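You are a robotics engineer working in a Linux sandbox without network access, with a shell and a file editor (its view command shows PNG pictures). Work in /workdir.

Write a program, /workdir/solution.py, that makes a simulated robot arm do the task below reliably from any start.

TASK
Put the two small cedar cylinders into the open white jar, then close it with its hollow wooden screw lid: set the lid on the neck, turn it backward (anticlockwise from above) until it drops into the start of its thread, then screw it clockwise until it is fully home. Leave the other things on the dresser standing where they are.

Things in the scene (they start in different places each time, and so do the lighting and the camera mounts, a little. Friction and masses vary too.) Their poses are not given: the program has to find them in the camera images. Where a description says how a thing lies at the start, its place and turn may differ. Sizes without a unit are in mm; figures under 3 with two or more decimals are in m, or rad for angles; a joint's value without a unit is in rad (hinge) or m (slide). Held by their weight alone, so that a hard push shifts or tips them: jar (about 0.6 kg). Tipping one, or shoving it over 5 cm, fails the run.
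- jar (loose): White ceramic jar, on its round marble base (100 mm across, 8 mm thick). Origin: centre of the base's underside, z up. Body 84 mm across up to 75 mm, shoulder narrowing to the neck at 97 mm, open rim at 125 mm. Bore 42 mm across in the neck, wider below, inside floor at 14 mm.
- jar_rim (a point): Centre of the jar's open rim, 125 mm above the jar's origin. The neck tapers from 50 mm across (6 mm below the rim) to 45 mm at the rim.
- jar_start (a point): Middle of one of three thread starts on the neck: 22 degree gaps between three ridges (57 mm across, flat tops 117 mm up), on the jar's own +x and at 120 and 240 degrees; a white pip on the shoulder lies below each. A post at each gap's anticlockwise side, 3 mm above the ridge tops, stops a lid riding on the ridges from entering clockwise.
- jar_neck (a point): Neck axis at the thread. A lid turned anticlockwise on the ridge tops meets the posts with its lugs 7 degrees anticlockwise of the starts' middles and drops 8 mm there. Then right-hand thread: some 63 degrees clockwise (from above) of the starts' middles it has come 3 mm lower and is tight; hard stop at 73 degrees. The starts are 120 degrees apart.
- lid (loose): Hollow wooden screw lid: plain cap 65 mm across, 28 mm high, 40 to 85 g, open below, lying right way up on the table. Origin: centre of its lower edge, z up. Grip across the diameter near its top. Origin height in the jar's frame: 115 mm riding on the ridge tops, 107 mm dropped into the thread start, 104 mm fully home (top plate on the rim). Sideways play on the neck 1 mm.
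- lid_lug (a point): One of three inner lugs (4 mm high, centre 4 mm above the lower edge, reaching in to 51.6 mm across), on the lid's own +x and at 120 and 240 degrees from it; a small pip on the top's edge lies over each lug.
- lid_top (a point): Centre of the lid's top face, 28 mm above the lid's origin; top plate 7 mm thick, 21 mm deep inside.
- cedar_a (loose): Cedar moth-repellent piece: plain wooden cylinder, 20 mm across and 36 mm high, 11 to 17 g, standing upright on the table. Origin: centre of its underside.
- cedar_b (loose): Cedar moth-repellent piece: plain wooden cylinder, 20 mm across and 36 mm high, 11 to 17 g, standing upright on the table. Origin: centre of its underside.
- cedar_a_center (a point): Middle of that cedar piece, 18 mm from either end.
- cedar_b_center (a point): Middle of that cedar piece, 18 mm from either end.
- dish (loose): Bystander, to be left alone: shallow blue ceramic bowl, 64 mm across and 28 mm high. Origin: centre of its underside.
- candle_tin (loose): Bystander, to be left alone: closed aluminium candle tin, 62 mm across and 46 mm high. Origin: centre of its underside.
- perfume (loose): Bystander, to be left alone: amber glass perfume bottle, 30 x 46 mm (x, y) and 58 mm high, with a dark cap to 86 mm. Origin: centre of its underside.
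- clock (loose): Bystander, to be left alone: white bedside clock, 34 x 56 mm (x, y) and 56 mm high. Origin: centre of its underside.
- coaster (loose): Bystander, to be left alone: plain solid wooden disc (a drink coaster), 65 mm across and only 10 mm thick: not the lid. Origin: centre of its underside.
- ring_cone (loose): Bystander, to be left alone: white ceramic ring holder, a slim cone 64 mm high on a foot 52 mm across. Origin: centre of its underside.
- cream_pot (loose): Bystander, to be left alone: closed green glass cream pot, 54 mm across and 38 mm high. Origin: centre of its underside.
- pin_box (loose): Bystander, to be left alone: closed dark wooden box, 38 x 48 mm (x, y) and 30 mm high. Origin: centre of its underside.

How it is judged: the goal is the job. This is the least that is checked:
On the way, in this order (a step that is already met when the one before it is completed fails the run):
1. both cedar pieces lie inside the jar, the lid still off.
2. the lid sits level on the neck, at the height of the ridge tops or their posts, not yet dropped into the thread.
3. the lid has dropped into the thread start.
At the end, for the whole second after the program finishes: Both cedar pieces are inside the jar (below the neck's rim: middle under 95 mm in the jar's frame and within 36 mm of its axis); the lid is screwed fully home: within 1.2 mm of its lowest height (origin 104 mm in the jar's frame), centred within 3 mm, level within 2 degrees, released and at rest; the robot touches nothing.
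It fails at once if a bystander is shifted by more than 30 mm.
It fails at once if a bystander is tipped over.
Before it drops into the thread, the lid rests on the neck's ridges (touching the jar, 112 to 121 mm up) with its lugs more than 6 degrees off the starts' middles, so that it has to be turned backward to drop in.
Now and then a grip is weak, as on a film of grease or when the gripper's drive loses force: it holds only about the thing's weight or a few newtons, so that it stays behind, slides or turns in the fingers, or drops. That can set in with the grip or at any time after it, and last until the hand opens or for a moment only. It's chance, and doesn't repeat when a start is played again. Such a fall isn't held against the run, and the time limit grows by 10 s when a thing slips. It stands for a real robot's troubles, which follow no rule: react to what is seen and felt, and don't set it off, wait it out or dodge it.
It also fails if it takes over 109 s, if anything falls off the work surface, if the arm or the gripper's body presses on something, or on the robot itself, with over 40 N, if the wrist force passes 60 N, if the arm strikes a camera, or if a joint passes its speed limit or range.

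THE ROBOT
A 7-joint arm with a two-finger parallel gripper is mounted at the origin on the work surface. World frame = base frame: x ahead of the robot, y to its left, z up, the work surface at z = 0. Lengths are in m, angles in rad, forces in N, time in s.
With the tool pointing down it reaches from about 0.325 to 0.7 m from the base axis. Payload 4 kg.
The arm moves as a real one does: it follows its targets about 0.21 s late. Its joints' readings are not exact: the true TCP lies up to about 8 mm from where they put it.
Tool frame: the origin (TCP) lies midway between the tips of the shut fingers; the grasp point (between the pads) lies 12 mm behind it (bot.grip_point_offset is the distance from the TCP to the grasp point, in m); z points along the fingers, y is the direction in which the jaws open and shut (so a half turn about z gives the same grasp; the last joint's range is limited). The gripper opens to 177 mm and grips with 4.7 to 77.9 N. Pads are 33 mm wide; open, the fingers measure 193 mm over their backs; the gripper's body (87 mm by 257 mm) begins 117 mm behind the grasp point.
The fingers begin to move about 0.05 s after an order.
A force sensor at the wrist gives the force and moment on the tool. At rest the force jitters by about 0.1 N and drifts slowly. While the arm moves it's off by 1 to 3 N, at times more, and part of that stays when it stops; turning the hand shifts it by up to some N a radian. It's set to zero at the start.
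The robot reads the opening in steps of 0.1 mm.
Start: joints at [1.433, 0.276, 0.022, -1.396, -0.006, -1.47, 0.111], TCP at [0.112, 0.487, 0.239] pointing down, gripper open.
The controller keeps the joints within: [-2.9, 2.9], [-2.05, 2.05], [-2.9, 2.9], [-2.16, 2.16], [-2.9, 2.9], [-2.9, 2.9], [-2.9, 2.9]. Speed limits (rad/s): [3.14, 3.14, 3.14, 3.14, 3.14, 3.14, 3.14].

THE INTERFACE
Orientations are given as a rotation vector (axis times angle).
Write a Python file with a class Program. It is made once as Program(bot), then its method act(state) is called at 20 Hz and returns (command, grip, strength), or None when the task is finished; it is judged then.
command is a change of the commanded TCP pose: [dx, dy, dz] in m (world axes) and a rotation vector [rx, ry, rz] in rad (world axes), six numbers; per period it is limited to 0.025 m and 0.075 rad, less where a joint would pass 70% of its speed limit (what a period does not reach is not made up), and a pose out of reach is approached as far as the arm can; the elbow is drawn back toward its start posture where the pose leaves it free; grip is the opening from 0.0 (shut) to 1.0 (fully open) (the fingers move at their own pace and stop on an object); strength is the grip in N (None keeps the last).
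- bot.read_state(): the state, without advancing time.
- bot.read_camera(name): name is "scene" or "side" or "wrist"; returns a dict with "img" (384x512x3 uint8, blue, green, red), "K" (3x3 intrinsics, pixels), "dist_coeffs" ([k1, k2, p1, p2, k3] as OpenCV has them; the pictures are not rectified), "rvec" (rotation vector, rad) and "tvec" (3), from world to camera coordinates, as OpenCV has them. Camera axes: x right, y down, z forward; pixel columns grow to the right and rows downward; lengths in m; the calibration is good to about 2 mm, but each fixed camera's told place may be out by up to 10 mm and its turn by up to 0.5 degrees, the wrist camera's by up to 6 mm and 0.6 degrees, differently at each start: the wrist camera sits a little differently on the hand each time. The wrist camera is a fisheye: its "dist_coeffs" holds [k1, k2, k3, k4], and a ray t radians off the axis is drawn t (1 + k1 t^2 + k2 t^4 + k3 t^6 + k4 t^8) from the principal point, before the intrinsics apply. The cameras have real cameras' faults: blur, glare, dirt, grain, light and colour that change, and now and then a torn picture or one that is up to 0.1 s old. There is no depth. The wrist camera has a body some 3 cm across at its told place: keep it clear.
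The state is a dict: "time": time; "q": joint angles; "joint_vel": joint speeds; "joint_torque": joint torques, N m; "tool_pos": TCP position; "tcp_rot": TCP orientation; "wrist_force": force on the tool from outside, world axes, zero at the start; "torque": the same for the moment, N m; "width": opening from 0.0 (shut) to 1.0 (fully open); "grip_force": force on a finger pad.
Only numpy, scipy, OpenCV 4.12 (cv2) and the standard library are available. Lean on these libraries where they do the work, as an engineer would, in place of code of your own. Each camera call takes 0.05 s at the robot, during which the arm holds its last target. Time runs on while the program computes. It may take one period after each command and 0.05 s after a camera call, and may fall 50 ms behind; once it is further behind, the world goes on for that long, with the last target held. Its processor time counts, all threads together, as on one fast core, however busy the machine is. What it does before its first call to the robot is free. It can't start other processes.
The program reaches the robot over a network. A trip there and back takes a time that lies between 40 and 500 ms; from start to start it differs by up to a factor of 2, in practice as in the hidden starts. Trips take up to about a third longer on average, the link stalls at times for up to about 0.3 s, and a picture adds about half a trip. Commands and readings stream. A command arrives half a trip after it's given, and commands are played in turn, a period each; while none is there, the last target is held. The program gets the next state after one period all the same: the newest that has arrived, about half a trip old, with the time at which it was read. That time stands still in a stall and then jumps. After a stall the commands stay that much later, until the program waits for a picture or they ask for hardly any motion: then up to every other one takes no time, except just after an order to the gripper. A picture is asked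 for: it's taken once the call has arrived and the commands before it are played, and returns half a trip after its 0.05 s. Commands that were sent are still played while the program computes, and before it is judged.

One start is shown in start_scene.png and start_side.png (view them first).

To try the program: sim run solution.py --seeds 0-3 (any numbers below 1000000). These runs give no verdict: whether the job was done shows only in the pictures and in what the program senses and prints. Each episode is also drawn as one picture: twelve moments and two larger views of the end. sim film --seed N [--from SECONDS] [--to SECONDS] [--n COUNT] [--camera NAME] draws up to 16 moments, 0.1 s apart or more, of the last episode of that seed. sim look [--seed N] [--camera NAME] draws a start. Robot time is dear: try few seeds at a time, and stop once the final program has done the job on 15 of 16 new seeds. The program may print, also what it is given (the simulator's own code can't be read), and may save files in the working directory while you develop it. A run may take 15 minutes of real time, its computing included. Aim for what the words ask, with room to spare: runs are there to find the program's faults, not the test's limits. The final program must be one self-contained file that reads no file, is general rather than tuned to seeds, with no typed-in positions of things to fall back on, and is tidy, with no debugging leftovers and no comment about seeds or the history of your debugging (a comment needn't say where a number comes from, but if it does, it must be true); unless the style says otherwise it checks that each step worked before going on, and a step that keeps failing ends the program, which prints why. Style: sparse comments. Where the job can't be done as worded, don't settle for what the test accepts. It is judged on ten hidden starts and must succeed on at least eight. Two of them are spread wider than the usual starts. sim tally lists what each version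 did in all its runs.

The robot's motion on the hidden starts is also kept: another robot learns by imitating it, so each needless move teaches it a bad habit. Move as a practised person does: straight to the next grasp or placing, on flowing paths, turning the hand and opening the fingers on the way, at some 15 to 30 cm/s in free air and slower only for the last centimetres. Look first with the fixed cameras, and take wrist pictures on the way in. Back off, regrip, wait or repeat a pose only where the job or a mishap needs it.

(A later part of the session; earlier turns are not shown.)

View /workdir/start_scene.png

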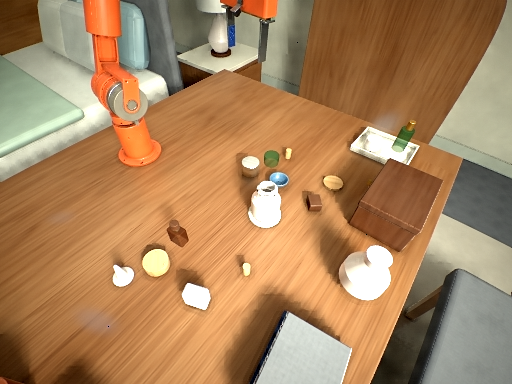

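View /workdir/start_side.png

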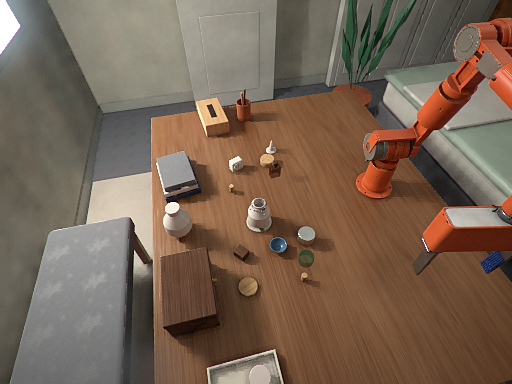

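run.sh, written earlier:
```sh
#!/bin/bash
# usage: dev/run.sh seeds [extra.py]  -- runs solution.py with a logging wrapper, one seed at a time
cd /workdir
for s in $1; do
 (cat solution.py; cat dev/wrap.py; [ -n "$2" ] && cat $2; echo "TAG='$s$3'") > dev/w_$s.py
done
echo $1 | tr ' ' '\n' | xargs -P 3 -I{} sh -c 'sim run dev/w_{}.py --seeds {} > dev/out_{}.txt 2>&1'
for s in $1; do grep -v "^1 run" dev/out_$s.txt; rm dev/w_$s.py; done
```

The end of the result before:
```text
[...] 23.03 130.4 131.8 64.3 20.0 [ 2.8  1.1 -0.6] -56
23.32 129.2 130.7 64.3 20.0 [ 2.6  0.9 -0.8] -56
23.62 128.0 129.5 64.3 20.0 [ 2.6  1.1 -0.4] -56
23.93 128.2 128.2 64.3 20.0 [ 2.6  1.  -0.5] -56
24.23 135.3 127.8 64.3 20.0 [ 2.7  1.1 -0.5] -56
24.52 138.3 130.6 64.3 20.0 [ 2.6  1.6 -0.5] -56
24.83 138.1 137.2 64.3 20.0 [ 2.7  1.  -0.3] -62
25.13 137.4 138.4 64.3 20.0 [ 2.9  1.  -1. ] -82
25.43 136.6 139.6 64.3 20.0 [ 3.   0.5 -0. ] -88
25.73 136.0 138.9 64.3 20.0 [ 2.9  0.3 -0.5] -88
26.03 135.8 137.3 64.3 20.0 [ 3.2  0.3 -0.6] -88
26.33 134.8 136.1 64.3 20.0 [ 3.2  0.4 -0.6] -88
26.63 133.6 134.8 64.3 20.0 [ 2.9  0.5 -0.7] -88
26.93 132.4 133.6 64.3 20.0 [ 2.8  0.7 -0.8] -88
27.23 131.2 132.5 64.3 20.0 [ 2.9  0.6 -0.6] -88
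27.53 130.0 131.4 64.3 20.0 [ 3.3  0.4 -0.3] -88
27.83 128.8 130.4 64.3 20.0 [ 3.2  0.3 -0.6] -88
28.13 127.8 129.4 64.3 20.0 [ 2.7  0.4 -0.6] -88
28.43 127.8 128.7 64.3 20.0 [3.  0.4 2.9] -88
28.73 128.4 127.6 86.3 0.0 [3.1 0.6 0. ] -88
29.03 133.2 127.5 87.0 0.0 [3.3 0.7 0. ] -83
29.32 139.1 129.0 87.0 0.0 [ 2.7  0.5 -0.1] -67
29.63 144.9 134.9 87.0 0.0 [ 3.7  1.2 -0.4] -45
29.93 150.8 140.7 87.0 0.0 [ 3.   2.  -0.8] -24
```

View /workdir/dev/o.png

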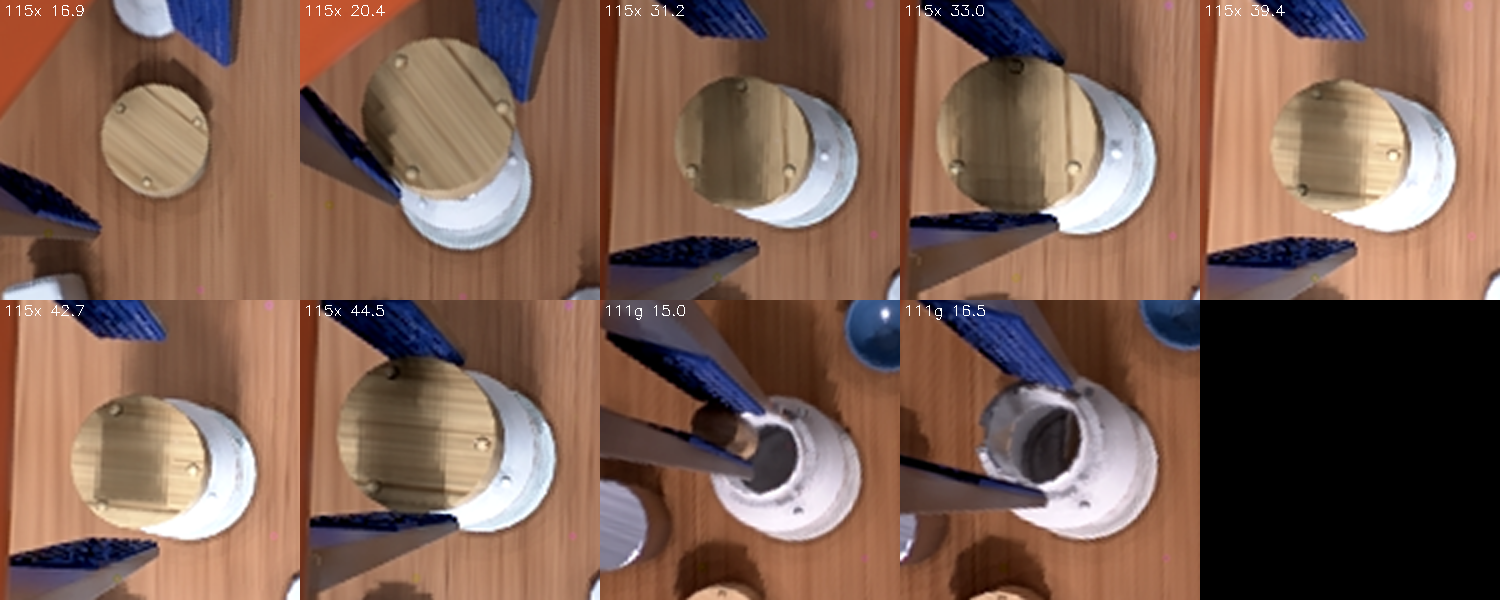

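```bash
cd /workdir && sed -n 1,520p solution.py
```

```bash
cd /workdir && sed -n 521,1100p solution.py
```

```bash
cd /workdir/dev && ls; cat run.sh wrap.py inject.py wrong.py lib.py ed.py; ls runs | tr '\n' ' '
```

```text
"""Put two cedar pieces into the jar and screw its lid on."""
from collections import namedtuple

import cv2
import numpy as np
from scipy import ndimage
from scipy.spatial.transform import Rotation

cv2.setNumThreads(1)

DT = 0.05
DEG = np.pi / 180
THIRD = 120 * DEG
UP = np.array([0.0, 0.0, 1.0])

# Outlines as stacks of level circles: (radius, height).
JAR = np.array([(0.050, 0.0), (0.050, 0.008), (0.042, 0.075), (0.0285, 0.117), (0.0225, 0.125)])
JAR_BORE = np.array([(0.021, 0.125)])
LID = np.array([(0.0325, 0.0), (0.032, 0.028)])
LID_TOP = LID[1:]
LID_HEIGHT = LID[1, 1] * UP
CEDAR = np.array([(0.010, 0.0), (0.010, 0.036)])
CEDAR_TOP = CEDAR[1:]
CEDAR_LYING = np.array([(0.018, 0.0), (0.018, 0.018)])
RIM_Z, RIDGE_Z, START_Z, HOME_Z = 0.125, 0.115, 0.107, 0.104

START_TCP = np.array([0.1124, 0.4872, 0.2386])  # the commanded pose at the start
FULL_OPEN = 0.177
CEDAR_OPEN, LID_OPEN = 0.044, 0.087
CEDAR_GRIP_Z, LYING_GRIP_Z, LID_GRIP_Z = 0.018, 0.005, 0.012
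LOOK_Z, LID_HOVER_Z, TRAVEL_Z = 0.10, 0.162, 0.17
SET_DOWN = 32 * DEG  # how far clockwise of the starts the lugs are set down
LIKELY, SURE = 0.5, 1.1  # evidence for a cedar piece; one view gives up to 1
TRIES = 5

CELL = 0.003
GRID = np.float32(np.stack(np.meshgrid(np.arange(0.15, 0.74, CELL), np.arange(-0.5, 0.5, CELL), [0.0],
                                       indexing="ij"), -1)[:, :, 0])
ANGLES = np.arange(0, 360, 2) * DEG
IN_REACH = np.abs(np.linalg.norm(GRID, axis=-1) - 0.52) < 0.22

# Weights on log (blue, green, red).
PALE = (0.0, 1.4, -1.0)
WHITE = (0.6, 0.5, -1.0)
BRIGHT = (0.2, 0.5, 0.3)
HUES = np.float32([(0, 3, -3), (-1, 1, 0), (0.15, 0.35, 0.2)])
GLARE = np.log(265)


class Failure(Exception):
    """The job cannot go on."""


class Slip(Exception):
    """The thing is no longer in the fingers."""

    def __init__(self, place):
        self.place = place


# The lid as the wrist camera sees it: its place in the world, its offset along the hand's x axis,
# how much lower it hangs than when gripped, and the lugs' angle from the hand's x axis.
Hold = namedtuple("Hold", "place offset sag lugs")


def wrap(angle, period=2 * np.pi):
    return (angle + period / 2) % period - period / 2


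def heading(angle):
    angle = np.asarray(angle)
    return np.stack([np.cos(angle), np.sin(angle), np.zeros_like(angle)], -1)


def spokes(n):
    return np.float32(heading(np.arange(n) * 2 * np.pi / n))


def azimuth(p):
    return np.arctan2(p[1], p[0])


def at(p, z):
    return np.array([p[0], p[1], z])


def apart(p, q):
    return np.linalg.norm(np.subtract(p, q)[..., :2], axis=-1)


def pointing_down(yaw):
    return Rotation.from_euler("xz", [np.pi, yaw])


def matrix(rotvec):
    return Rotation.from_rotvec(rotvec).as_matrix()


def climb(score, start, span, rounds=4, first=5):
    """Coarse-to-fine grid search for the best score near start."""
    best, span, n = np.array(start, float), np.array(span, float), first
    for _ in range(rounds):
        axes = [np.linspace(-s, s, n if s else 1) for s in span]
        trial = best + np.stack(np.meshgrid(*axes), -1).reshape(-1, len(span))
        value = score(trial)
        best = trial[value.argmax()]
        span, n = span * min(0.5, 3 / (n - 1)), 5
    return best, float(value.max())


def peaks(score, count, spacing, stride=1):
    grid = GRID[::stride, ::stride]
    score, found = np.where(IN_REACH[::stride, ::stride], score, -np.inf), []
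    for _ in range(count):
        i = np.unravel_index(score.argmax(), score.shape)
        found.append((grid[i].astype(float), float(score[i])))
        score[apart(grid, grid[i]) < spacing] = -np.inf
    return found


def spread(score, cells):
    return cv2.dilate(score, cv2.getStructuringElement(cv2.MORPH_ELLIPSE, (cells, cells)))


def sample(image, pixels):
    flat = np.ascontiguousarray(pixels, np.float32).reshape(-1, pixels.shape[-2], 2)
    parts = [cv2.remap(image, flat[i:i + 30000], None, cv2.INTER_LINEAR) for i in range(0, len(flat), 30000)]
    return np.concatenate(parts).reshape(pixels.shape[:-1] + image.shape[2:])


class View:
    """A picture redrawn as if its camera looked straight down, so that level circles stay circles."""

    def __init__(self, pic, eye, focal, centre, size, lens):
        self.eye, self.focal, self.centre = eye, focal, np.float32(centre)
        nadir = np.array([[focal, 0, -centre[0]], [0, focal, -centre[1]], [0, 0, -1]])
        u, v = lens.initUndistortRectifyMap(pic["K"], pic["dist_coeffs"], nadir @ matrix(pic["rvec"]).T,
                                            np.eye(3), size, cv2.CV_32FC1)
        img = pic["img"]
        around = np.uint8([[1, 1, 1], [1, 0, 1], [1, 1, 1]])
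        img = np.clip(img, cv2.erode(img, around), cv2.dilate(img, around))  # removes stuck pixels
        self.img = cv2.remap(img, u, v, cv2.INTER_CUBIC, borderMode=cv2.BORDER_REPLICATE)
        self.seen = np.float32((u > 1) & (v > 1) & (u < img.shape[1] - 2) & (v < img.shape[0] - 2))
        self.log = np.log(cv2.GaussianBlur(np.float32(self.img), (0, 0), 1.0) + 20)
        self.cache = {}

    def channel(self, weights):
        if weights not in self.cache:
            self.cache[weights] = self.log @ np.float32(weights)
        return self.cache[weights]

    def table(self):
        """Log colour that the bare table would have at each pixel."""
        if "table" not in self.cache:
            small = cv2.resize(self.img, None, fx=1 / 8, fy=1 / 8, interpolation=cv2.INTER_AREA)
            seen = cv2.resize(self.seen, small.shape[1::-1], interpolation=cv2.INTER_AREA) > 0.9
            small[~seen] = np.median(small[seen], 0)
            bare = cv2.resize(cv2.medianBlur(small, 13), self.img.shape[1::-1])
            self.cache["table"] = np.log(np.float32(bare) + 20)
        return self.cache["table"]

    def pixel(self, points):
        rel = np.asarray(points, np.float32) - np.float32(self.eye)
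        return rel[..., :2] * (np.float32(-self.focal) / rel[..., 2:]) + self.centre

    def hide(self, points, margin=2):
        hull = np.int32(np.round(cv2.convexHull(self.pixel(points))))
        cv2.fillConvexPoly(self.seen, hull, 0)
        cv2.polylines(self.seen, [hull], True, 0, 2 * margin)

    def outline(self, shape, places, normals):
        best = reach = None
        for radius, height in np.float32(shape):
            middle = np.float32(places + height * UP)
            scale = np.float32(self.focal) / (np.float32(self.eye[2]) - middle[..., None, 2:])
            ring = self.pixel(middle)[..., None, :] + radius * scale * normals
            out = ring[..., 0] * normals[:, 0] + ring[..., 1] * normals[:, 1]
            if best is None:
                best, reach = ring, out
            else:
                best, reach = np.where((out > reach)[..., None], ring, best), np.maximum(out, reach)
        return best

    def step(self, edge, normals, weights, level, gap):
        """From -1 to 1: how well the inner side of an edge stands out from the outer side."""
        image, seen = self.channel(weights), sample(self.seen, edge)
        rise = sample(image, edge - gap * normals) - sample(image, edge + gap * normals)
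        return (np.tanh(rise / level) * seen).sum(-1) / np.maximum(seen.sum(-1), 0.5 * seen.shape[-1])

    def contrast(self, shape, places, weights, level, gap=1.5, n=24):
        normals = spokes(n)[:, :2]
        return self.step(self.outline(shape, places, normals), normals, weights, level, gap)

    def edginess(self, shape, places, gap=1.2, n=64):
        """From 0 to 1: how sharply the colour changes across the outline, whichever way."""
        normals = spokes(n)[:, :2]
        edge = self.outline(shape, places, normals)
        change = (sample(self.log, edge - gap * normals) - sample(self.log, edge + gap * normals)) @ HUES.T
        return np.tanh(np.linalg.norm(change, axis=-1) / 0.4).mean(-1)

    def colour(self, middle, radius):
        """Median log colour of a level disc, and that of the table around it."""
        pixels = self.pixel(middle + np.concatenate([spokes(12) * radius * k for k in (0.3, 0.6, 0.9)]))
        return np.median(sample(self.log, pixels), 0), np.median(sample(self.table(), pixels), 0)

    def speck(self, shape, places, touching):
        """From 0 to 1: evidence for a small piece of pale wood with bare table around it."""
        relative = self.log - self.table()
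        top = self.pixel(places + shape[-1, 1] * UP)
        colour = sample(cv2.GaussianBlur(self.log, (0, 0), 0.003 * self.focal / self.eye[2]), top)
        rel = colour - sample(self.table(), top)
        around = self.outline(shape + (0.008, 0), places, spokes(16)[:, :2])
        ring = np.sort(sample(relative @ np.float32(PALE) * self.seen, around), -1)
        shade = np.minimum(sample(np.ascontiguousarray(relative[..., 1]), around).mean(-1), 0)
        rise = rel @ np.float32(PALE) - ring[..., -1 - touching] - np.maximum(ring[..., -3 - touching], 0)
        _, green, red = np.moveaxis(colour, -1, 0)
        yellow = np.clip((rel[..., 1] - rel[..., 0] + 0.2) / 0.12, 0.5 * (green > GLARE), 1)
        wooden = yellow * np.clip((red - green) / 0.06 + 1, 0, 1) * np.clip((rel[..., 1] - shade) / 0.12, 0, 1)
        return wooden * np.tanh(np.maximum(rise, 0) / 0.2) * sample(self.seen, top)

    def clutter(self, points):
        """From 0 to 1: how unlike the table the picture is along the rays through the points."""
        pixels = self.pixel(points)
        blue, green, red = np.moveaxis(sample(self.log, pixels) - sample(self.table(), pixels), -1, 0)
        return np.clip(np.maximum.reduce([(green - red) / 0.15, green / 0.4, -green / 0.9]) - 0.4, 0, 1)


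def camera_place(pic):
    return -matrix(pic["rvec"]).T @ pic["tvec"]


def fixed_view(pic, shift):
    eye, cell = camera_place(pic) + shift, 0.002
    return View(pic, eye, eye[2] / cell, (eye[:2] - (0.05, -0.7)) / cell, (385, 700), cv2)


def solid(shape, place):
    return np.concatenate([place + radius * spokes(16) + height * UP for radius, height in shape])


class WristCamera:
    """Knows where the camera sits on the hand, and makes views with the hand masked out."""

    def __init__(self, pic, state):
        turn = matrix(pic["rvec"])
        self.turn = turn @ matrix(state["tcp_rot"])
        self.tcp = turn @ state["tool_pos"] + pic["tvec"]
        self.error = np.zeros(3)

    def view(self, pic, opening):
        back = matrix(pic["rvec"]).T
        axes, tcp = back @ self.turn, back @ (self.tcp - pic["tvec"])
        view = View(pic, camera_place(pic) + axes @ self.error, 260, (280, 280), (560, 560), cv2.fisheye)
        view.axes, view.tcp = axes, tcp
        body = [(x, y, -0.128) for x in (-0.2, 0.018) for y in (-0.2, 0.2)]
        view.hide(np.array(body) @ axes.T + tcp)
        for side in (-1, 1):
            finger = [(x * half, side * (opening / 2 + y * thick), z) for x in (-1, 1) for y in (0, 1)
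                      for half, thick, z in ((0.0155, 0.006, -0.002), (0.018, 0.014, -0.13))]
            view.hide(np.array(finger) @ axes.T + tcp)
        return view

    def calibrate(self, pic, opening):
        """Find the mount's error from the outline of the open fingers."""
        view = self.view(pic, opening)
        red = cv2.GaussianBlur(np.float32(view.img[..., 2]), (0, 0), 1.0)
        level = 0.8 * np.median(red[view.seen > 0])
        corners = np.array([(0.0154, 0.0079, -0.0535), (0.0152, 0.0058, -0.0035), (0.0152, 0, -0.0035),
                            (-0.0152, 0, -0.0035), (-0.0154, 0, -0.0535)]) + (0, opening / 2, 0)
        points, normals = [], []
        for side in (-1, 1):
            finger = corners * (1, side, 1)
            pixels = view.pixel(finger @ view.axes.T + view.tcp)
            for i in (0, 2, 3):
                dx, dy = pixels[i + 1] - pixels[i]
                normal = np.array([-dy, dx]) / np.hypot(dx, dy)
                normals += [normal * np.sign(normal @ (pixels[i] - pixels.mean(0)))] * 10
                points += list(np.linspace(finger[i], finger[i + 1], 12)[1:-1])
        points, normals = np.array(points), 1.5 * np.array(normals)

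        def score(errors):
            edge = view.pixel((points - errors[:, None]) @ view.axes.T + view.tcp)
            return np.tanh((sample(red, edge + normals) - sample(red, edge - normals)) / level).mean(-1)

        error, fit = climb(score, (0, 0, 0), (0.009, 0.009, 0.009), 5, 9)
        if fit > 0.35:
            self.error += error
        return fit > 0.35


def spot_jar(view):
    place, score = peaks(view.contrast(JAR, GRID[::2, ::2], WHITE, 0.15, 2.5), 1, 0.0, 2)[0]
    return climb(lambda p: view.contrast(JAR, p, WHITE, 0.3, n=48), place, (0.006, 0.006, 0))[0], score


def tint(view, middle, radius=0.026):
    """What a level disc looks like: "wood", "glare" (too bright to tell) or "other"."""
    (blue, green, red), table = view.colour(middle, radius)
    if red - green > -0.03 and green - blue > max(table[1] - table[0] - 0.14, 0.04):
        return "wood"
    return "glare" if min(green, red) > GLARE else "other"


def spot_discs(views):
    """Wooden discs in the two fixed views, the likeliest lid first. Parallax tells it from the coaster."""
    score = sum(spread(v.contrast(LID_TOP, GRID[::2, ::2], PALE, 0.15, 2.0, 16), 5) for v in views)
    discs = []
    for place, _ in peaks(score, 8, 0.05, 2):
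        fits = [climb(lambda p: v.contrast(LID_TOP, p, PALE, 0.2, n=36), place, (0.02, 0.02, 0), 3, 11)
                for v in views]
        (a, fit_a), (b, fit_b) = fits
        tints = [tint(view, p + LID_HEIGHT) for view, (p, fit) in zip(views, fits) if fit > 0.3]
        if max(fit_a, fit_b) > 0.5 and ("wood" in tints or "other" not in tints):
            both = len(tints) == 2
            miss = min(apart(a, b), 0.03) if both else 0.013
            rank = max(fit_a, fit_b) - miss / 0.02 + 0.5 * ("wood" in tints)
            discs.append((rank, (a + b) / 2 if both else a if fit_a > fit_b else b))
    return [place for _, place in sorted(discs, key=lambda d: -d[0])]


def spot_cedars(views, taken, fallen, least):
    """Likely places of cedar pieces, best first; taken lists (place, radius) where none can be."""
    total = 0
    for view in views:
        score = view.speck(CEDAR, GRID, 1)
        if fallen:
            score = np.maximum(score, view.speck(CEDAR_LYING, GRID, 4))
        total = total + spread(score, 7) + 0.1 * score
    for place, radius in taken:
        total[apart(GRID, place) < radius] = 0
    return [place for place, score in peaks(total, 4, 0.035) if score > least]


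def height_prior(places, height, sigma):
    return -0.02 * ((places[:, 2] - height) / sigma) ** 2


def fit_jar(view, guess, span):
    start, _ = climb(lambda p: view.contrast(JAR, p, WHITE, 0.2, 2.5, 36), guess, (span, span, 0), 2, 15)

    def score(p):
        return (view.contrast(JAR, p, WHITE, 0.5, n=72) - 0.5 * view.contrast(JAR_BORE, p, BRIGHT, 0.3, 1.2, 48)
                + height_prior(p, 0, 0.004))

    return climb(score, start, (0.002, 0.002, 0.004))


def fit_lid(view, guess, span, sigma):
    def rough(p):
        return view.edginess(LID_TOP, p, 2.0, 24) + 0.5 * view.contrast(LID_TOP, p, PALE, 0.2, 2.5)

    def fine(p):
        return 0.6 * (view.edginess(LID_TOP, p) + view.edginess(LID, p)) + height_prior(p, guess[2], sigma)

    start, _ = climb(rough, guess, (span, span, 0), 1, 21)
    return climb(fine, start, (0.003, 0.003, sigma), 5, 7)


def lying_sides(view, poses):
    """Contrast of the two long sides and the two ends of a cedar piece lying at (x, y, z, direction)."""
    along, across = heading(poses[:, 3])[:, None], heading(poses[:, 3] + np.pi / 2)[:, None]
    middle, run = poses[:, None, :3] + 0.012 * UP, np.linspace(-1, 1, 7)[:, None]
    sides = [(s * across, 0.010, 0.015 * along) for s in (-1, 1)]
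    sides += [(s * along, 0.018, 0.006 * across) for s in (-1, 1)]
    return np.array([view.step(view.pixel(middle + out * normal + run * half), normal[..., :2], PALE, 0.3, 2.0)
                     for normal, out, half in sides])


def fit_cedar(view, guess, span, fallen):
    """The cedar piece near guess: its place, its direction if it lies on its side, and the view. Or None."""
    near = guess + np.stack(np.meshgrid(*[np.arange(-span, span, 0.002)] * 2, [0.0]), -1)[:, :, 0]
    nearness = 1 - 0.3 * (apart(near, guess) / span) ** 2
    found = []
    score = view.speck(CEDAR, near, 1) * nearness
    if score.max() > 0.25:
        start = near.reshape(-1, 3)[score.argmax()]
        place, fit = climb(lambda p: view.contrast(CEDAR_TOP, p, PALE, 0.3, 2.0), start, (0.008, 0.008, 0), 4, 9)
        if fit > {"wood": 0.5, "glare": 0.62, "other": 1.0}[tint(view, place + 0.036 * UP, 0.008)]:
            found.append((fit, place, None))
    score = view.speck(CEDAR_LYING, near, 4) * nearness
    if fallen and score.max() > 0.25:
        start = np.r_[near.reshape(-1, 3)[score.argmax()], 0]
        pose, fit = climb(lambda p: lying_sides(view, p).mean(0), start, (0.014, 0.014, 0, np.pi / 2), 4, 13)
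        if np.sort(lying_sides(view, pose[None])[:, 0])[1] > 0.5 and tint(view, pose[:3] + 0.018 * UP, 0.008) == "wood":
            found.append((fit, pose[:3], pose[3]))
    return (*max(found, key=lambda f: f[0])[1:], view) if found else None


def unroll(view, place, rings):
    """Brightness along circles about an upright axis, less its running median; and where it is in sight."""
    rings = np.array(rings)[:, :, None, None]
    pixels = view.pixel(place + rings[:, 0] * heading(ANGLES) + rings[:, 1] * UP)
    strip = sample(view.channel(BRIGHT), pixels)
    return strip - ndimage.median_filter(strip, (1, 17), mode="wrap"), sample(view.seen, pixels).min(0)


def blur(values, degrees):
    return ndimage.gaussian_filter1d(values, degrees * DEG / ANGLES[1], mode="wrap")


def best_angle(score):
    """Angle of the peak of a score over a third of a turn, and its lead over the best rival."""
    i = score.argmax()
    rivals = np.abs(wrap(ANGLES[:len(score)] - ANGLES[i], THIRD)) > 16 * DEG
    return ANGLES[i], score[i] - score[rivals].max()


def lid_angle(view, place):
    """Direction of the lugs, from the three pips on the lid."""
    bumps, _ = unroll(view, place, [(r, 0.029) for r in np.linspace(0.025, 0.0295, 5)])
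    bumps = np.sqrt(blur((bumps ** 2).mean(0), 3.5))
    return best_angle(np.log(bumps + 0.01).reshape(3, -1).mean(0))


def start_evidence(view, place):
    """Over a third of a turn: the signs of a thread start, from the pips on the shoulder."""
    bumps, seen = unroll(view, place, np.linspace((0.036, 0.084), (0.031, 0.090), 5))
    facing = np.cos(ANGLES - azimuth(view.eye - place)) > -0.1
    seen = ndimage.minimum_filter1d(seen, 5, mode="wrap") * facing
    bumps = np.sqrt(blur((bumps ** 2).mean(0) * seen, 3))
    usual = np.median(bumps[seen > 0.5]) if seen.max() > 0.5 else 0
    return (np.tanh((bumps - usual) / (4 * usual + 0.02)) * seen).reshape(3, -1).sum(0)


def mouth_blocked(view, jar):
    """Whether wood shows in the far half of the mouth, where only the neck's inner wall should be seen."""
    away = heading(azimuth(jar - view.eye) + np.linspace(-0.8, 0.8, 7))
    mouth = jar + RIM_Z * UP + np.concatenate([r * away for r in (0.004, 0.010, 0.016)])
    shoulder = jar + 0.087 * UP - 0.034 * away
    warmth = [sample(view.log, view.pixel(points)) @ (-1, 0, 1) for points in (mouth, shoulder)]
    return np.mean(warmth[0] > np.median(warmth[1]) + 0.3) > 0.4


class Arm:
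    """Smooth motion with the hand pointing down. Its moves are generators that yield one command a period."""

    def __init__(self, state):
        self.state = state
        self.opening, self.strength, self.held = FULL_OPEN, 20.0, None
        self.yaw = azimuth(matrix(state["tcp_rot"])[:, 0])
        self.pos, self.rot = START_TCP, pointing_down(self.yaw)

    @property
    def width(self):
        return self.state["width"] * FULL_OPEN

    @property
    def height(self):
        return self.state["tool_pos"][2]

    @property
    def read_yaw(self):
        return self.yaw + wrap(azimuth(matrix(self.state["tcp_rot"])[:, 0]) - self.yaw)

    @property
    def limp(self):
        return self.state["grip_force"] < 0.4 * self.strength

    def step(self, pos, yaw):
        rot = pointing_down(yaw)
        command = np.r_[pos - self.pos, (rot * self.rot.inv()).as_rotvec()]
        self.pos, self.rot, self.yaw = np.array(pos), rot, yaw
        yield command, self.opening / FULL_OPEN, self.strength

    def hold(self, periods):
        for _ in range(periods):
            yield from self.step(self.pos, self.yaw)

    def settle(self, tolerance):
        """Wait for the arm to arrive. If it cannot, carry on from where it stands."""
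        for _ in range(30):
            if np.linalg.norm(self.state["tool_pos"] - self.pos) < tolerance:
                return
            yield from self.hold(1)
        if np.linalg.norm(self.state["tool_pos"] - self.pos) > 0.003:
            self.pos = np.array(self.state["tool_pos"])

    def check_grip(self):
        """Raise Slip if the thing is gone, or if the grip goes limp while it can still be left on the table."""
        if self.held and (self.width < self.held - 0.008 or self.limp and self.pos[2] < 0.055):
            self.opening, self.held = self.held + 0.022, None
            raise Slip(self.state["tool_pos"])

    def glide(self, points, yaw=None, speed=0.28, turn=(0.0, 1.0), opening=None):
        """Follow the points with rounded corners, turning the hand over the given share of the way."""
        path = rounded([self.pos, *points])
        along = np.r_[0, np.cumsum(np.linalg.norm(np.diff(path, axis=0), axis=1))]
        first, swing = self.yaw, 0 if yaw is None else yaw - self.yaw
        seconds = max(along[-1] / speed, 1.5 * abs(swing) / (turn[1] - turn[0]) / 1.3)
        for share in np.cumsum(paced(seconds)):
            pos = np.array([np.interp(share * along[-1], along, axis) for axis in path.T])
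            u = np.clip((share - turn[0]) / (turn[1] - turn[0]), 0, 1)
            if opening and share > 0.3:
                self.opening = opening
            last = self.pos
            yield from self.step(pos, first + swing * u * u * (3 - 2 * u))
            try:
                self.check_grip()
            except Slip:
                rate = at(pos - last, max(pos[2] - last[2], 0))
                for k in (0.8, 0.6, 0.4, 0.2):
                    yield from self.step(self.pos + k * rate, self.yaw)
                raise

    def travel(self, goal, yaw, opening=None):
        """Up, across above everything on the table, and down to goal."""
        start, end = at(self.pos, max(self.pos[2], TRAVEL_Z)), at(goal, max(goal[2], TRAVEL_Z))
        if apart(start, end) < 0.03:
            yield from self.glide([goal], yaw, opening=opening)
            return
        line = np.linspace(start, end, 21)
        radii = np.linalg.norm(line[:, :2], axis=1)
        i = radii.argmin()
        bypass = [line[i] * (0.37 / radii[i], 0.37 / radii[i], 1)] if 2 < i < 18 and radii[i] < 0.34 else []
        legs = np.array([start[2] - self.pos[2], apart(start, end), end[2] - goal[2]])
        turn = (0.4 * legs[0] / legs.sum(), 1 - 0.3 * legs[2] / legs.sum())
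        yield from self.glide([start, *bypass, end, goal], yaw, turn=turn, opening=opening)

    def grasp(self, size, strength):
        """Close the fingers; True if they hold something of the given size firmly."""
```

```text
        yield from self.settle(0.02)
        self.opening, self.strength = 0.0, strength
        for _ in range(30):
            before = self.state
            yield from self.hold(1)
            stopped = self.state["time"] > before["time"] and abs(self.state["width"] - before["width"]) < 0.002
            if stopped and (self.state["grip_force"] > 0.5 or self.width < size + 0.003):
                break
        self.held = size if abs(self.width + 0.0005 - size) < 0.0025 and not self.limp else None
        return self.held is not None

    def release(self, opening):
        self.held, self.opening = None, opening
        for _ in range(30):
            yield from self.hold(1)
            if self.width > opening - 0.012:
                break


def paced(seconds):
    """Each period's share of a move that would take so long at full speed, with a soft start and stop."""
    pace = np.convolve(np.convolve(np.ones(max(int(np.ceil(seconds / DT)), 1)), np.ones(6)), np.ones(3))
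    return pace / pace.sum()


def rounded(points, radius=0.06):
    points = [np.asarray(p, float) for p in points]
    points = points[:1] + [b for a, b in zip(points, points[1:]) if np.linalg.norm(b - a) > 1e-4]
    path, t = [points[0]], np.linspace(0, 1, 12)[:, None]
    for i in range(1, len(points) - 1):
        corner, ends = points[i], []
        for j in (i - 1, i + 1):
            room = 1.0 if j in (0, len(points) - 1) else 0.5
            ends.append(corner + (points[j] - corner) * min(room, radius / np.linalg.norm(points[j] - corner)))
        path += list((1 - t) ** 2 * ends[0] + 2 * t * (1 - t) * corner + t ** 2 * ends[1])
    return np.array(path + [points[-1]])


class Screwing:
    """Moves of the held lid on the neck. They press lightly, or the jar would spin along."""

    PITCH = (START_Z - HOME_Z) / (70 * DEG)
    SPEED = 45 * DEG

    def __init__(self, arm, axis, offset):
        self.arm, self.axis, self.offset = arm, axis, offset
        self.zero = arm.state["wrist_force"][2]

    @property
    def force(self):
        return self.arm.state["wrist_force"][2] - self.zero

    def pose(self, z, yaw):
        return at(self.axis - self.offset * heading(yaw), z)

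    def move(self, z, swing=0.0):
        yaw = self.arm.yaw + swing
        yield from self.arm.step(self.pose(z, yaw), yaw)
        self.arm.check_grip()

    def tare(self):
        """Follow the sensor's drift, but not so far as to hide a contact."""
        readings = []
        for _ in range(3):
            yield from self.arm.hold(1)
            readings.append(self.arm.state["wrist_force"][2])
        self.zero = min(np.mean(readings), self.zero + 2)

    def lower(self, floor, speed, force):
        """Go down until the lid meets the given force; False if it reaches the floor height first."""
        arm, waited = self.arm, 0
        while self.force < force:
            waited += arm.pos[2] <= floor
            if waited > 25 or arm.height < floor + 0.0008:
                return False
            yield from self.move(max(arm.pos[2] - speed * DT, floor))
        return True

    def turn(self, angle, height):
        """Turn about the neck's axis at the height that the given function asks for, until the hand is there."""
        for swing in paced(abs(angle) / self.SPEED) * angle:
            yield from self.move(height(), swing)
        for _ in range(20):
            if abs(self.arm.read_yaw - self.arm.yaw) < 2 * DEG:
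                break
            yield from self.move(height())

    def enter(self, expected):
        """Turn backward from the ridge tops until the lid drops, at the expected angle or beyond it."""
        arm, ridge = self.arm, self.arm.height
        start = ridge - (RIDGE_Z - START_Z)

        def height():
            return min(ridge, arm.height) + 0.0002 + 1.2e-4 * np.clip(self.force - 2, 0, 12)

        for angle in [expected] + 4 * [30 * DEG]:
            if arm.limp or arm.yaw + angle - azimuth(arm.pos) > 160 * DEG:
                break
            yield from self.turn(angle, height)
            yield from self.lower(start + 0.0003, 0.02, max(self.force, 0) + 7)
            if arm.height < start + 0.003:
                return (yield from self.lower(start - 0.004, 0.003, 1.2))
        return False

    def tighten(self, angle):
        """Turn clockwise, following the thread down at a light pressure."""
        arm, floor = self.arm, self.arm.height - 0.005

        def height():
            lead = self.PITCH * (arm.yaw - arm.read_yaw)
            return max(arm.height + lead + 1e-4 * np.clip(self.force - 2, -3, 10), floor)

        yield from self.turn(-angle, height)


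class Program:
    def __init__(self, bot):
        self.bot = bot
        self.arm = None
        self.job = self.run()
        self.wrist = self.views = self.shifts = self.jar = None
        self.jar_views = []  # wrist views of the open jar, each with the place found in it
        self.cedars, self.discs, self.refuted = [], [], []  # places to try, and places not to try again
        self.fallen = self.on_neck = False
        self.lid_spot = self.lid_yaw = None  # where and how the lid was taken
        self.hang = None  # how far below the TCP the wrist camera sees a well held lid's lower edge

    def act(self, state):
        self.arm = self.arm or Arm(state)
        self.arm.state = state
        try:
            return next(self.job, None)
        except Failure as why:
            print(f"Stopped: {why}.")
            return None

    def run(self):
        self.survey()
        yield from self.store_cedars()
        yield from self.close_jar()
        yield from self.arm.release(LID_OPEN)
        yield from self.arm.glide([at(self.arm.pos, TRAVEL_Z)], speed=0.15)
        yield from self.arm.settle(0.01)

    def picture(self, name):
        pic = self.bot.read_camera(name)
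        self.arm.state = self.bot.read_state()
        return pic

    def snap(self):
        pic = self.picture("wrist")
        return self.wrist.view(pic, self.arm.width)

    def examine(self, measure, tries=4):
        """Apply measure to wrist pictures until it gives a result."""
        for _ in range(tries):
            result = measure(self.snap())
            if result:
                return result
            self.arm.check_grip()
            yield from self.arm.hold(3)
        return None

    def fixed_views(self):
        views = [fixed_view(self.picture(name), shift) for name, shift in zip(("scene", "side"), self.shifts)]
        for view in views:
            view.hide(solid(JAR, self.jar), 1)
        return views

    def survey(self):
        for _ in range(TRIES):
            pic = self.picture("wrist")
            self.wrist = WristCamera(pic, self.arm.state)
            if self.wrist.calibrate(pic, self.arm.width):
                break
        else:
            raise Failure("the wrist camera does not show the fingers")
        for _ in range(3):
            self.views = [fixed_view(self.picture(name), 0) for name in ("scene", "side")]
            (a, fit_a), (b, fit_b) = [spot_jar(view) for view in self.views]
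            if apart(a, b) < 0.04:
                break
        else:
            a = b = a if fit_a > fit_b else b
        if max(fit_a, fit_b) < 0.6:
            raise Failure("the fixed cameras do not show the jar")
        self.jar, self.shifts = (a + b) / 2, [(b - a) / 2, (a - b) / 2]
        for view, shift in zip(self.views, self.shifts):
            view.eye = view.eye + shift
            view.hide(solid(JAR, self.jar), 1)
        self.discs = spot_discs(self.views)
        self.cedars = sorted(spot_cedars(self.views, self.taken(), False, SURE)[:2], key=lambda p: apart(p, START_TCP))

    def taken(self):
        return [(self.jar, 0.056)] + [(p, 0.036) for p in self.discs[:2]] + [(p, 0.02) for p in self.refuted]

    def grasp_cost(self, place, yaws, opening, views):
        """Low for turns of the hand that keep it clear of the neighbours and near its natural turn."""
        out = azimuth(place)
        x, y = np.meshgrid(np.linspace(-0.024, 0.024, 9), opening / 2 + np.linspace(0, 0.018, 5))
        x, y = np.tile(x.ravel(), 2)[:, None], np.r_[y.ravel(), -y.ravel()][:, None]
        points = place + x * heading(yaws)[:, None] + y * heading(yaws + np.pi / 2)[:, None]
        crowding = np.min([view.clutter(points) for view in views], 0).mean(-1)
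        sideways = np.abs(heading(yaws) @ (self.jar - place))
        over_jar = (apart(self.jar, place) < 0.17) * np.clip(1.5 - sideways / 0.05, 0, 1)
        overhang = np.maximum(np.linalg.norm(place) + 0.13 * np.abs(np.sin(yaws - out)) - 0.76, 0)
        return 12 * crowding + 0.5 * over_jar + 20 * overhang + 0.5 * np.abs(yaws - out)

    def approach(self, place, opening):
        """Come to rest above a thing on the table, with the hand turned and opened for it."""
        yaws = azimuth(place) + np.arange(-85, 86, 5) * DEG
        yaw = yaws[self.grasp_cost(at(place, 0.025), yaws, opening, self.views).argmin()]
        yield from self.arm.travel(at(place, LOOK_Z if apart(place, self.jar) > 0.085 else 0.14), yaw, opening)
        yield from self.arm.hold(3)

    def descend(self, place, z, yaw=None, opening=None):
        yield from self.arm.glide([at(place, z + 0.04), at(place, z)], yaw, 0.16, (0.0, 0.35), opening)

    def back_off(self, opening):
        yield from self.arm.release(opening)
        yield from self.arm.glide([at(self.arm.pos, LOOK_Z)], speed=0.2)

    def overlook(self, attempt):
        """Go where the cameras see the most of the table: first just up, then drawn back towards the base."""
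        arm, out = self.arm, azimuth(self.arm.pos)
        if attempt:
            out += (0, -0.4, 0.8)[attempt - 1]
            yield from arm.travel(at(0.36 * heading(out), 0.24), out, LID_OPEN)
        else:
            yield from arm.glide([at(arm.pos, 0.21)], opening=LID_OPEN)
        yield from arm.hold(6)

    def measure_jar(self, view):
        place, fit = fit_jar(view, at(self.jar, 0), 0.008 if self.jar_views else 0.028)
        if fit > 0.55:
            self.jar = place
            self.jar_views.append((view, place))
        return fit > 0.55

    def search_cedar(self, looks, least):
        """The likeliest place of a further piece, from the pictures at hand or else from new ones."""
        if not self.fallen:
            found = spot_cedars(self.views + [view for view, _ in self.jar_views[:1]], self.taken(), False, least)
            if found and len(self.refuted) < 3:
                return found[:1]
        for attempt in range(looks):
            yield from self.overlook(attempt)
            view = self.snap()
            view.hide(solid(JAR, self.jar), 1)
            found = spot_cedars(self.fixed_views() + [view], self.taken(), self.fallen, least)
            if found:
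                return found[:1]
        return []

    def store_cedars(self):
        arm, left, lost_over_jar = self.arm, 2, 0
        for _ in range(2 * TRIES):
            may_be_inside = lost_over_jar >= left
            looks, least = (2, SURE) if may_be_inside else (4, LIKELY)
            self.cedars = self.cedars or (yield from self.search_cedar(looks, least))
            if not self.cedars:
                if may_be_inside:
                    return
                raise Failure("a cedar piece is nowhere to be seen")
            guess = self.cedars.pop(0)
            yield from self.approach(guess, CEDAR_OPEN)
            found = yield from self.examine(lambda view: fit_cedar(view, guess, 0.035, self.fallen))
            if not found:
                self.refuted.append(guess)
                continue
            place, direction, view = found
            if not (yield from self.pick_cedar(place, direction, view)):
                self.cedars.insert(0, place)
                self.fallen = True
                continue
            try:
                offset = (place - arm.pos) @ heading(arm.yaw)
                yield from self.insert_cedar(offset, None if direction is None else direction - arm.yaw)
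            except Slip as slip:
                print("A cedar piece slipped from the fingers.")
                self.fallen, self.refuted = True, []
                if slip.place[2] < 0.09:
                    self.cedars.insert(0, at(slip.place, 0))
                else:
                    lost_over_jar += apart(slip.place, self.jar) < 0.04
                continue
            self.refuted.append(guess)
            left -= 1
            if not left:
                return
        raise Failure("the cedar pieces could not be brought to the jar")

    def lying_grasp(self, place, direction, view):
        """The least crowded grasp of a piece on its side, across it or by its ends: place, yaw and size."""
        out, options = azimuth(place), []
        for size, angle in ((0.020, direction), (0.036, direction + np.pi / 2)):
            yaw = out + wrap(angle - out, np.pi)
            for shift in (0.0, -0.008, 0.008):
                spot = at(place + shift * heading(yaw), 0.01)
                cost = self.grasp_cost(spot, np.array([yaw]), size + 0.012, [view])[0] + 30 * abs(shift)
                options.append((cost, spot, yaw, size))
        return min(options, key=lambda option: option[0])[1:]

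    def pick_cedar(self, place, direction, view):
        size, z, yaw, opening = 0.020, CEDAR_GRIP_Z, None, CEDAR_OPEN
        if direction is not None:
            place, yaw, size = self.lying_grasp(place, direction, view)
            z, opening = LYING_GRIP_Z, size + 0.014
        yield from self.descend(place, z, yaw, opening)
        if (yield from self.arm.grasp(size, 15.0)):
            return True
        yield from self.back_off(max(opening, CEDAR_OPEN))
        return False

    def insert_cedar(self, offset, direction):
        """The piece's offset is along the hand's x axis, and its direction from that axis (None if upright)."""
        arm = self.arm

        def find_jar(view):
            view.hide(solid(CEDAR, view.tcp - CEDAR_GRIP_Z * UP))
            return self.measure_jar(view)

        yield from arm.travel(at(self.jar, TRAVEL_Z), arm.yaw + azimuth(self.jar) - azimuth(arm.pos))
        yield from arm.hold(3)
        if not (yield from self.examine(find_jar, TRIES)):
            raise Failure("the wrist camera does not find the jar")
        size = arm.held
        for side in (1, -1, 1):
            # A piece on its side is let go off centre, so that one end rests on the rim and it tips in.
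            aim = self.jar - offset * heading(arm.yaw)
            if direction is not None:
                aim += 0.006 * side * heading(arm.yaw + direction)
            yield from arm.glide([at(aim, min(arm.pos[2], 0.155)), at(aim, RIM_Z + 0.007)], speed=0.1)
            yield from arm.settle(0.012)
            arm.check_grip()
            yield from arm.release(size + 0.024)
            yield from arm.hold(0 if direction is None else 8)
            view = self.snap()
            if not mouth_blocked(view, self.jar):
                self.measure_jar(view)
                return
            yield from arm.glide([at(aim, RIM_Z + 0.003)], speed=0.05)
            if not (yield from arm.grasp(size, 15.0)):
                if arm.width < 0.01:
                    return
                break
        raise Failure("a cedar piece is stuck in the jar's mouth")

    def thread_start(self):
        return best_angle(sum(start_evidence(*seen) for seen in self.jar_views))[0]

    def pick_lid(self):
        """Take the lid from the table. Returns the lugs' angle from the hand's x axis."""
        arm = self.arm

        def find_lid(view):
            place, fit = fit_lid(view, at(guess, 0), 0.03, 0.012)
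            if fit < 0.55 or place[2] < -0.011 or tint(view, place + LID_HEIGHT) == "other":
                return None
            if max(view.edginess([(r, 0.028)], place[None])[0] for r in np.arange(0.018, 0.0271, 0.0015)) > 0.28:
                return None  # its hollow shows: it lies upside down
            place, _ = fit_lid(view, at(place, self.jar[2]), 0.004, 0.003)
            lugs, lead = lid_angle(view, place)
            return (place, lugs) if lead > 0.12 else None

        looks = 0
        for _ in range(TRIES + 2):
            while not self.discs:
                if looks == 3:
                    raise Failure("the lid is not to be found lying right way up")
                yield from self.overlook(looks)
                self.discs = [p for p in spot_discs(self.fixed_views()) if all(apart(p, self.refuted) > 0.025)]
                looks += 1
            guess = self.discs[0]
            yield from self.approach(guess, LID_OPEN)
            found = yield from self.examine(find_lid)
            if not found:
                self.refuted.append(self.discs.pop(0))
                continue
            self.discs[0], lugs = found
            yield from self.descend(self.discs[0], LID_GRIP_Z)
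            if (yield from arm.grasp(0.065, 20.0)):
                self.lid_spot, self.lid_yaw = self.discs[0], arm.yaw
                self.refuted, self.discs = self.refuted + self.discs[1:], []
                return lugs - arm.yaw
            yield from self.back_off(LID_OPEN)
        raise Failure("the lid could not be picked up")

    def see_lid(self, view, guess, span):
        place, fit = fit_lid(view, guess, span, 0.008)
        lugs, lead = lid_angle(view, place)
        if fit > 0.5 and lead > 0.12:
            x, _, z = (place - view.tcp) @ view.axes
            return Hold(place, x, z - self.hang, lugs - azimuth(view.axes[:, 0]))
        return None

    def lid_in_hand(self, view):
        return self.see_lid(view, view.tcp - self.hang * UP, 0.01)

    def lid_on_neck(self, view):
        hold = self.see_lid(view, self.jar + (RIDGE_Z - 0.003) * UP, 0.02)
        if not hold or tint(view, hold.place + LID_HEIGHT) != "wood":
            return None
        view.hide(solid(LID, hold.place))
        place, fit = fit_jar(view, at(self.jar, 0), 0.015)
        if fit > 0.45:
            self.jar = at(place, self.jar[2])
        return hold

    def set_lid(self, lugs):
        """Carry the lid to the jar and rest it on the ridges, a little clockwise of the starts.

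        Returns the means to screw it and how it is held, or None if it has to be taken anew."""
        arm = self.arm

        def set_down_yaw(lugs, near):
            return near + wrap(self.thread_start() - SET_DOWN - lugs - near, THIRD)

        natural = azimuth(self.jar) + np.clip(arm.yaw - azimuth(arm.pos), -0.6, 0.6)
        yield from arm.travel(at(self.jar, LID_HOVER_Z), set_down_yaw(lugs, natural))
        yield from arm.hold(4)
        hold = yield from self.examine(self.lid_in_hand, TRIES)
        if not hold:
            print("The lid has tilted in the fingers; putting it back.")
            yield from arm.travel(at(self.lid_spot, 0.026), self.lid_yaw)
            yield from arm.settle(0.01)
            yield from self.back_off(LID_OPEN + 0.01)
            self.discs = [self.lid_spot]
            return None
        slid = abs(hold.sag) > 0.005
        if not slid:
            self.hang, hold = self.hang + hold.sag, hold._replace(sag=0.0)
        ridge = RIDGE_Z + LID_GRIP_Z + hold.sag
        screw, yaw = Screwing(arm, self.jar, hold.offset), set_down_yaw(hold.lugs, arm.yaw)
        for _ in range(2):
            above = [screw.pose(z, yaw) for z in (min(ridge + 0.016, arm.pos[2]), ridge + 0.0035)]
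            yield from arm.glide(above, yaw, 0.04, (0.0, 0.6))
            yield from arm.settle(0.003)
            yield from screw.tare()
            touched = yield from screw.lower(ridge - 0.0045, 0.004, 1.5)
            if touched and arm.height > ridge + 0.001:
                touched = yield from screw.lower(ridge - 0.0045, 0.003, 6.0)
            if touched or arm.limp:
                break
            # Nothing under the lugs: they are over the gaps.
            yield from arm.glide([screw.pose(ridge + 0.006, yaw)], speed=0.04)
            yaw -= SET_DOWN
        self.on_neck = True
        return (screw, hold, False) if touched and not slid else None

    def regrip(self):
        """Let go of the lid on the neck, see how it lies, and take it again. Returns what set_lid does."""
        arm = self.arm
        print("Taking a new grip of the lid.")
        yield from arm.release(LID_OPEN)
        yield from arm.glide([at(self.jar, LID_HOVER_Z)], azimuth(self.jar), 0.1)
        yield from arm.settle(0.003)
        hold = yield from self.examine(self.lid_on_neck)
        if not hold:
            self.on_neck = False
            return None
        grip_z = hold.place[2] + self.hang
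        level = grip_z - LID_GRIP_Z
        yield from arm.glide([at(hold.place, arm.pos[2] - 0.01), at(hold.place, grip_z)], speed=0.08)
        yield from arm.settle(0.002)
        screw = Screwing(arm, hold.place, 0.0)
        if not (yield from arm.grasp(0.065, 20.0)):
            return None
        if level > RIDGE_Z + 0.005 or level > START_Z + 0.004 and apart(hold.place, self.jar) > 0.004:
            self.on_neck = False
            return (yield from self.set_lid(hold.lugs))
        hold = yield from self.examine(self.lid_in_hand, TRIES)
        return hold and (screw, hold, level < START_Z + 0.004)

    def screw_home(self, screw, hold, threaded):
        """From the lid resting on the neck or in its thread; True if it went home without slipping."""
        arm, top = self.arm, self.arm.height
        if not threaded:
            back = (self.thread_start() + 7 * DEG - hold.lugs - arm.yaw) % THIRD
            if not (yield from screw.enter(min(back, 70 * DEG))):
                return False
        home = HOME_Z + LID_GRIP_Z + 0.002 if threaded else arm.height - (START_Z - HOME_Z) + 0.0005
        for angle in (75 * DEG, 25 * DEG):
            yield from screw.tighten(angle)
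            if arm.height < home or arm.limp:
                break
        else:
            return False
        now = yield from self.examine(self.lid_in_hand, TRIES)
        if not now or abs(wrap(now.lugs - hold.lugs, THIRD)) > 8 * DEG or abs(now.sag - hold.sag) > 0.003:
            return False
        print(f"The lid is home, {1000 * (top - arm.height):.1f} mm below where this grip began to turn it.")
        return True

    def close_jar(self):
        arm = self.arm
        self.refuted, self.hang = [self.jar], LID_GRIP_Z - self.jar[2]
        for _ in range(TRIES + 1):
            try:
                if self.on_neck:
                    seated = yield from self.regrip()
                else:
                    seated = yield from self.set_lid((yield from self.pick_lid()))
                if seated and (yield from self.screw_home(*seated)):
                    return
            except Slip as slip:
                print("The lid slipped from the fingers.")
                self.on_neck = slip.place[2] > HOME_Z and apart(slip.place, self.jar) < 0.03
                if self.on_neck:
                    yield from arm.step(at(arm.pos, min(max(arm.pos[2], arm.height), arm.pos[2] + 0.02)), arm.yaw)
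                elif slip.place[2] < 0.09:
                    self.discs = [at(slip.place, 0)]
        raise Failure("the lid could not be screwed home")
```

```text
a.py
b.py
c.py
d.py
data
e.py
ed.py
f.py
g.py
h.py
h2.py
i.py
inject.py
j.py
k.py
l.py
lib.py
lidonly.py
m.py
n.py
o.png
o2.png
o3.png
out_0.txt
out_100.txt
out_101.txt
out_102.txt
out_103a.txt
out_104b.txt
out_105c.txt
out_106d.txt
out_107e.txt
out_108a.txt
out_109b.txt
out_110h.txt
out_111g.txt
out_112f.txt
out_113a.txt
out_114i.txt
out_115x.txt
out_116y.txt
out_14.txt
out_15.txt
out_17.txt
out_5.txt
p.py
plot.py
probe.py
probe2.py
q.py
r.py
run.sh
runs
s.py
sc0.png
sc1.png
si0.png
si1.png
t1.py
t2.py
t3.py
t4.py
vis.py
wrap.py
wrong.py
#!/bin/bash
# usage: dev/run.sh seeds [extra.py]  -- runs solution.py with a logging wrapper, one seed at a time
cd /workdir
for s in $1; do
 (cat solution.py; cat dev/wrap.py; [ -n "$2" ] && cat $2; echo "TAG='$s$3'") > dev/w_$s.py
done
echo $1 | tr ' ' '\n' | xargs -P 3 -I{} sh -c 'sim run dev/w_{}.py --seeds $(echo {} | tr -d a-z) > dev/out_{}.txt 2>&1'
for s in $1; do grep -v "^1 run" dev/out_$s.txt | sed "s/array//g; s/  */ /g; s/(forces.*limit)//"; rm dev/w_$s.py; done

import pickle, traceback
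_P = Program
class Program(_P):
    def __init__(s, bot):
        s.rec = {'pics': [], 'st': []}
        super().__init__(bot)
    def picture(s, name):
        p = super().picture(name); s.rec['pics'].append((name, p, s.arm.state)); return p
    def act(s, st):
        try: c = super().act(st)
        except Exception:
            print(traceback.format_exc()[-900:]); c = None
        s.rec['st'].append(dict(st, cmd=s.arm.pos.copy(), yaw=s.arm.yaw, grip=s.arm.opening))
        if c is None:
            s.rec['jar'] = s.jar
            pickle.dump(s.rec, open(f'/workdir/dev/runs/r{TAG}.pkl', 'wb'))
        return c

def _trace(owner, name, fmt):
    import inspect
    f = getattr(owner, name) if owner else globals()[name]
    def show(a, r):
        print('%5.1f %s' % (_CUR[0].arm.state['time'], name), fmt(a, r))
    if inspect.isgeneratorfunction(f):
        def g(*a, **k):
            r = yield from f(*a, **k); show(a, r); return r
    else:
        def g(*a, **k):
            r = f(*a, **k); show(a, r); return r
    if owner: setattr(owner, name, g)
    else: globals()[name] = g
_CUR = []
_init = Program.__init__
def _i(s, bot): _CUR.append(s); _init(s, bot)
Program.__init__ = _i
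_mm = lambda p: (np.array(p) * 1e3).round(1)
_trace(None, 'fit_cedar', lambda a, r: r and (_mm(r[0]), _mm(r[0] - a[1])[:2], r[1]))
_trace(None, 'fit_jar', lambda a, r: (_mm(r[0]), round(r[1], 2)))
_trace(None, 'fit_lid', lambda a, r: (_mm(r[0]), round(r[1], 2), _mm((r[0] - a[0].tcp) @ a[0].axes)))
_trace(None, 'lid_angle', lambda a, r: (round(wrap(r[0] - azimuth(a[0].axes[:, 0]), THIRD) / DEG), round(float(r[1]), 2)))
_trace(Screwing, 'lower', lambda a, r: (r, _mm(a[0].arm.height)))
_trace(Screwing, 'enter', lambda a, r: (r, round(a[1] / DEG), _mm(a[0].arm.height)))
_trace(Screwing, 'tighten', lambda a, r: _mm(a[0].arm.height))
_trace(Arm, 'grasp', lambda a, r: (r, _mm(a[0].width), round(a[0].state['grip_force'], 1)))
_trace(_P, 'screw_home', lambda a, r: r)
_trace(_P, 'search_cedar', lambda a, r: r)
_trace(_P, 'regrip', lambda a, r: r and r[2])
_trace(_P, 'pick_lid', lambda a, r: ('start', np.round(np.array(best_angle(sum(start_evidence(*v) for v in a[0].jar_views))) / (DEG, 1), 2)))
np.set_printoptions(suppress=True, legacy='1.25')
import sys as _s
_act0 = Program.act
_st = dict(n=0, done=False, phase='')
def _ph(owner, name):
    f = getattr(owner, name)
    def g(*a, **k):
        old = _st['phase']; _st['phase'] = name
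        try: return (yield from f(*a, **k))
        finally: _st['phase'] = old
    setattr(owner, name, g)
_ph(Screwing, 'enter'); _ph(Screwing, 'tighten')
def _act(s, st):
    m = TAG[-1]
    if _st['n'] > 0 and m in 'def': st = dict(st, grip_force=20.0)
    c = _act0(s, st)
    if c is None: return c
    a = s.arm
    if not _st['done'] and a.held:
        d = apart(a.pos, s.jar); lid = a.held > .05
        if not lid and a.pos[2] < .05 or lid and a.pos[2] < .05: _st['d0'] = d
        mid = a.pos[2] > .16 and d < .7 * _st.get('d0', 0)
        n = {'a': 6 * (not lid and mid), 'b': 8 * (lid and mid), 'c': 10 * (lid and d < .003 and a.pos[2] < .16),
             'g': 6 * (not lid and d < .002), 'h': 8 * (lid and .07 < a.pos[2] < .12 and d > .05),
             'i': 6 * (not lid and .09 < a.pos[2] < .16),
             'd': 999 * (_st['phase'] == 'enter'), 'e': 999 * (_st['phase'] == 'tighten' and a.height < .1187),
             'f': 999 * (lid and d < .004 and a.height < .129)}[m]
        if n: _st.update(n=n, done=True, size=a.held); print('INJECT', st['time'], a.pos.round(3))
    if _st['n'] > 0:
        _st['n'] -= 1
        if a.opening > 0: _st['n'] = 0
        else: c = (c[0], (_st['size'] + (.0015 if m in 'def' else .004)) / FULL_OPEN, c[2])
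    return c
Program.act = _act
_ts = _P.thread_start
_P.thread_start = lambda s: _ts(s) + {'x': 32, 'y': -45}[TAG[-1]] * DEG
import sys;sys.path.insert(0,'/workdir')
from solution import *
import pickle,glob,time
np.set_printoptions(precision=4,suppress=True,linewidth=200)
def load(tag):
    r=pickle.load(open(f'/workdir/dev/runs/r{tag}.pkl','rb'))
    W=[(p,s) for n,p,s in r['pics'] if n=='wrist']
    w=WristCamera(*W[0]);w.calibrate(W[0][0],W[0][1]['width']*FULL_OPEN)
    r['views']=[]
    for p,s in W[1:]:
        v=w.view(p,s['width']*FULL_OPEN);v.state=s;r['views'].append(v)
    r['w']=w
    return r
def crop(v,pt,half=60,z=3,mask=True,marks=()):
    im=v.img.copy()
    c=np.int32(v.pixel(pt));o=c-half
    im=cv2.resize(im[o[1]:o[1]+2*half,o[0]:o[0]+2*half],None,fx=z,fy=z,interpolation=cv2.INTER_CUBIC)
    if mask:
        m=cv2.resize(v.seen[o[1]:o[1]+2*half,o[0]:o[0]+2*half],None,fx=z,fy=z,interpolation=0)
        cv2.drawContours(im,cv2.findContours(np.uint8(m<.5),0,1)[0],-1,(0,255,0),1)
    for q in marks: cv2.circle(im,tuple(np.int32((v.pixel(q)-o+.5)*z).tolist()),1,(255,0,0),-1)
    return im[::-1]
def sheet(T,n,f='/workdir/dev/o.png'):
    T=list(T)+[np.zeros_like(T[0])]*(-len(T)%n)
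    cv2.imwrite(f,np.vstack([np.hstack(T[i:i+n]) for i in range(0,len(T),n)]))
s=open('/workdir/solution.py').read()
def rep(a,b):
    global s
    assert s.count(a)==1,(s.count(a),a)
    s=s.replace(a,b)
def between(a,b,new):
    global s
    i=s.index(a);j=s.index(b,i) if b else len(s)
    s=s[:i]+new+s[j:]
def save(): open('/workdir/solution.py','w').write(s)
p2.pkl r0.pkl r100.pkl r101.pkl r102.pkl r103a.pkl r104b.pkl r105c.pkl r106d.pkl r107e.pkl r108a.pkl r109b.pkl r110h.pkl r111g.pkl r112f.pkl r113a.pkl r114i.pkl r115x.pkl r116y.pkl r14.pkl r15.pkl r17.pkl r5.pkl
```

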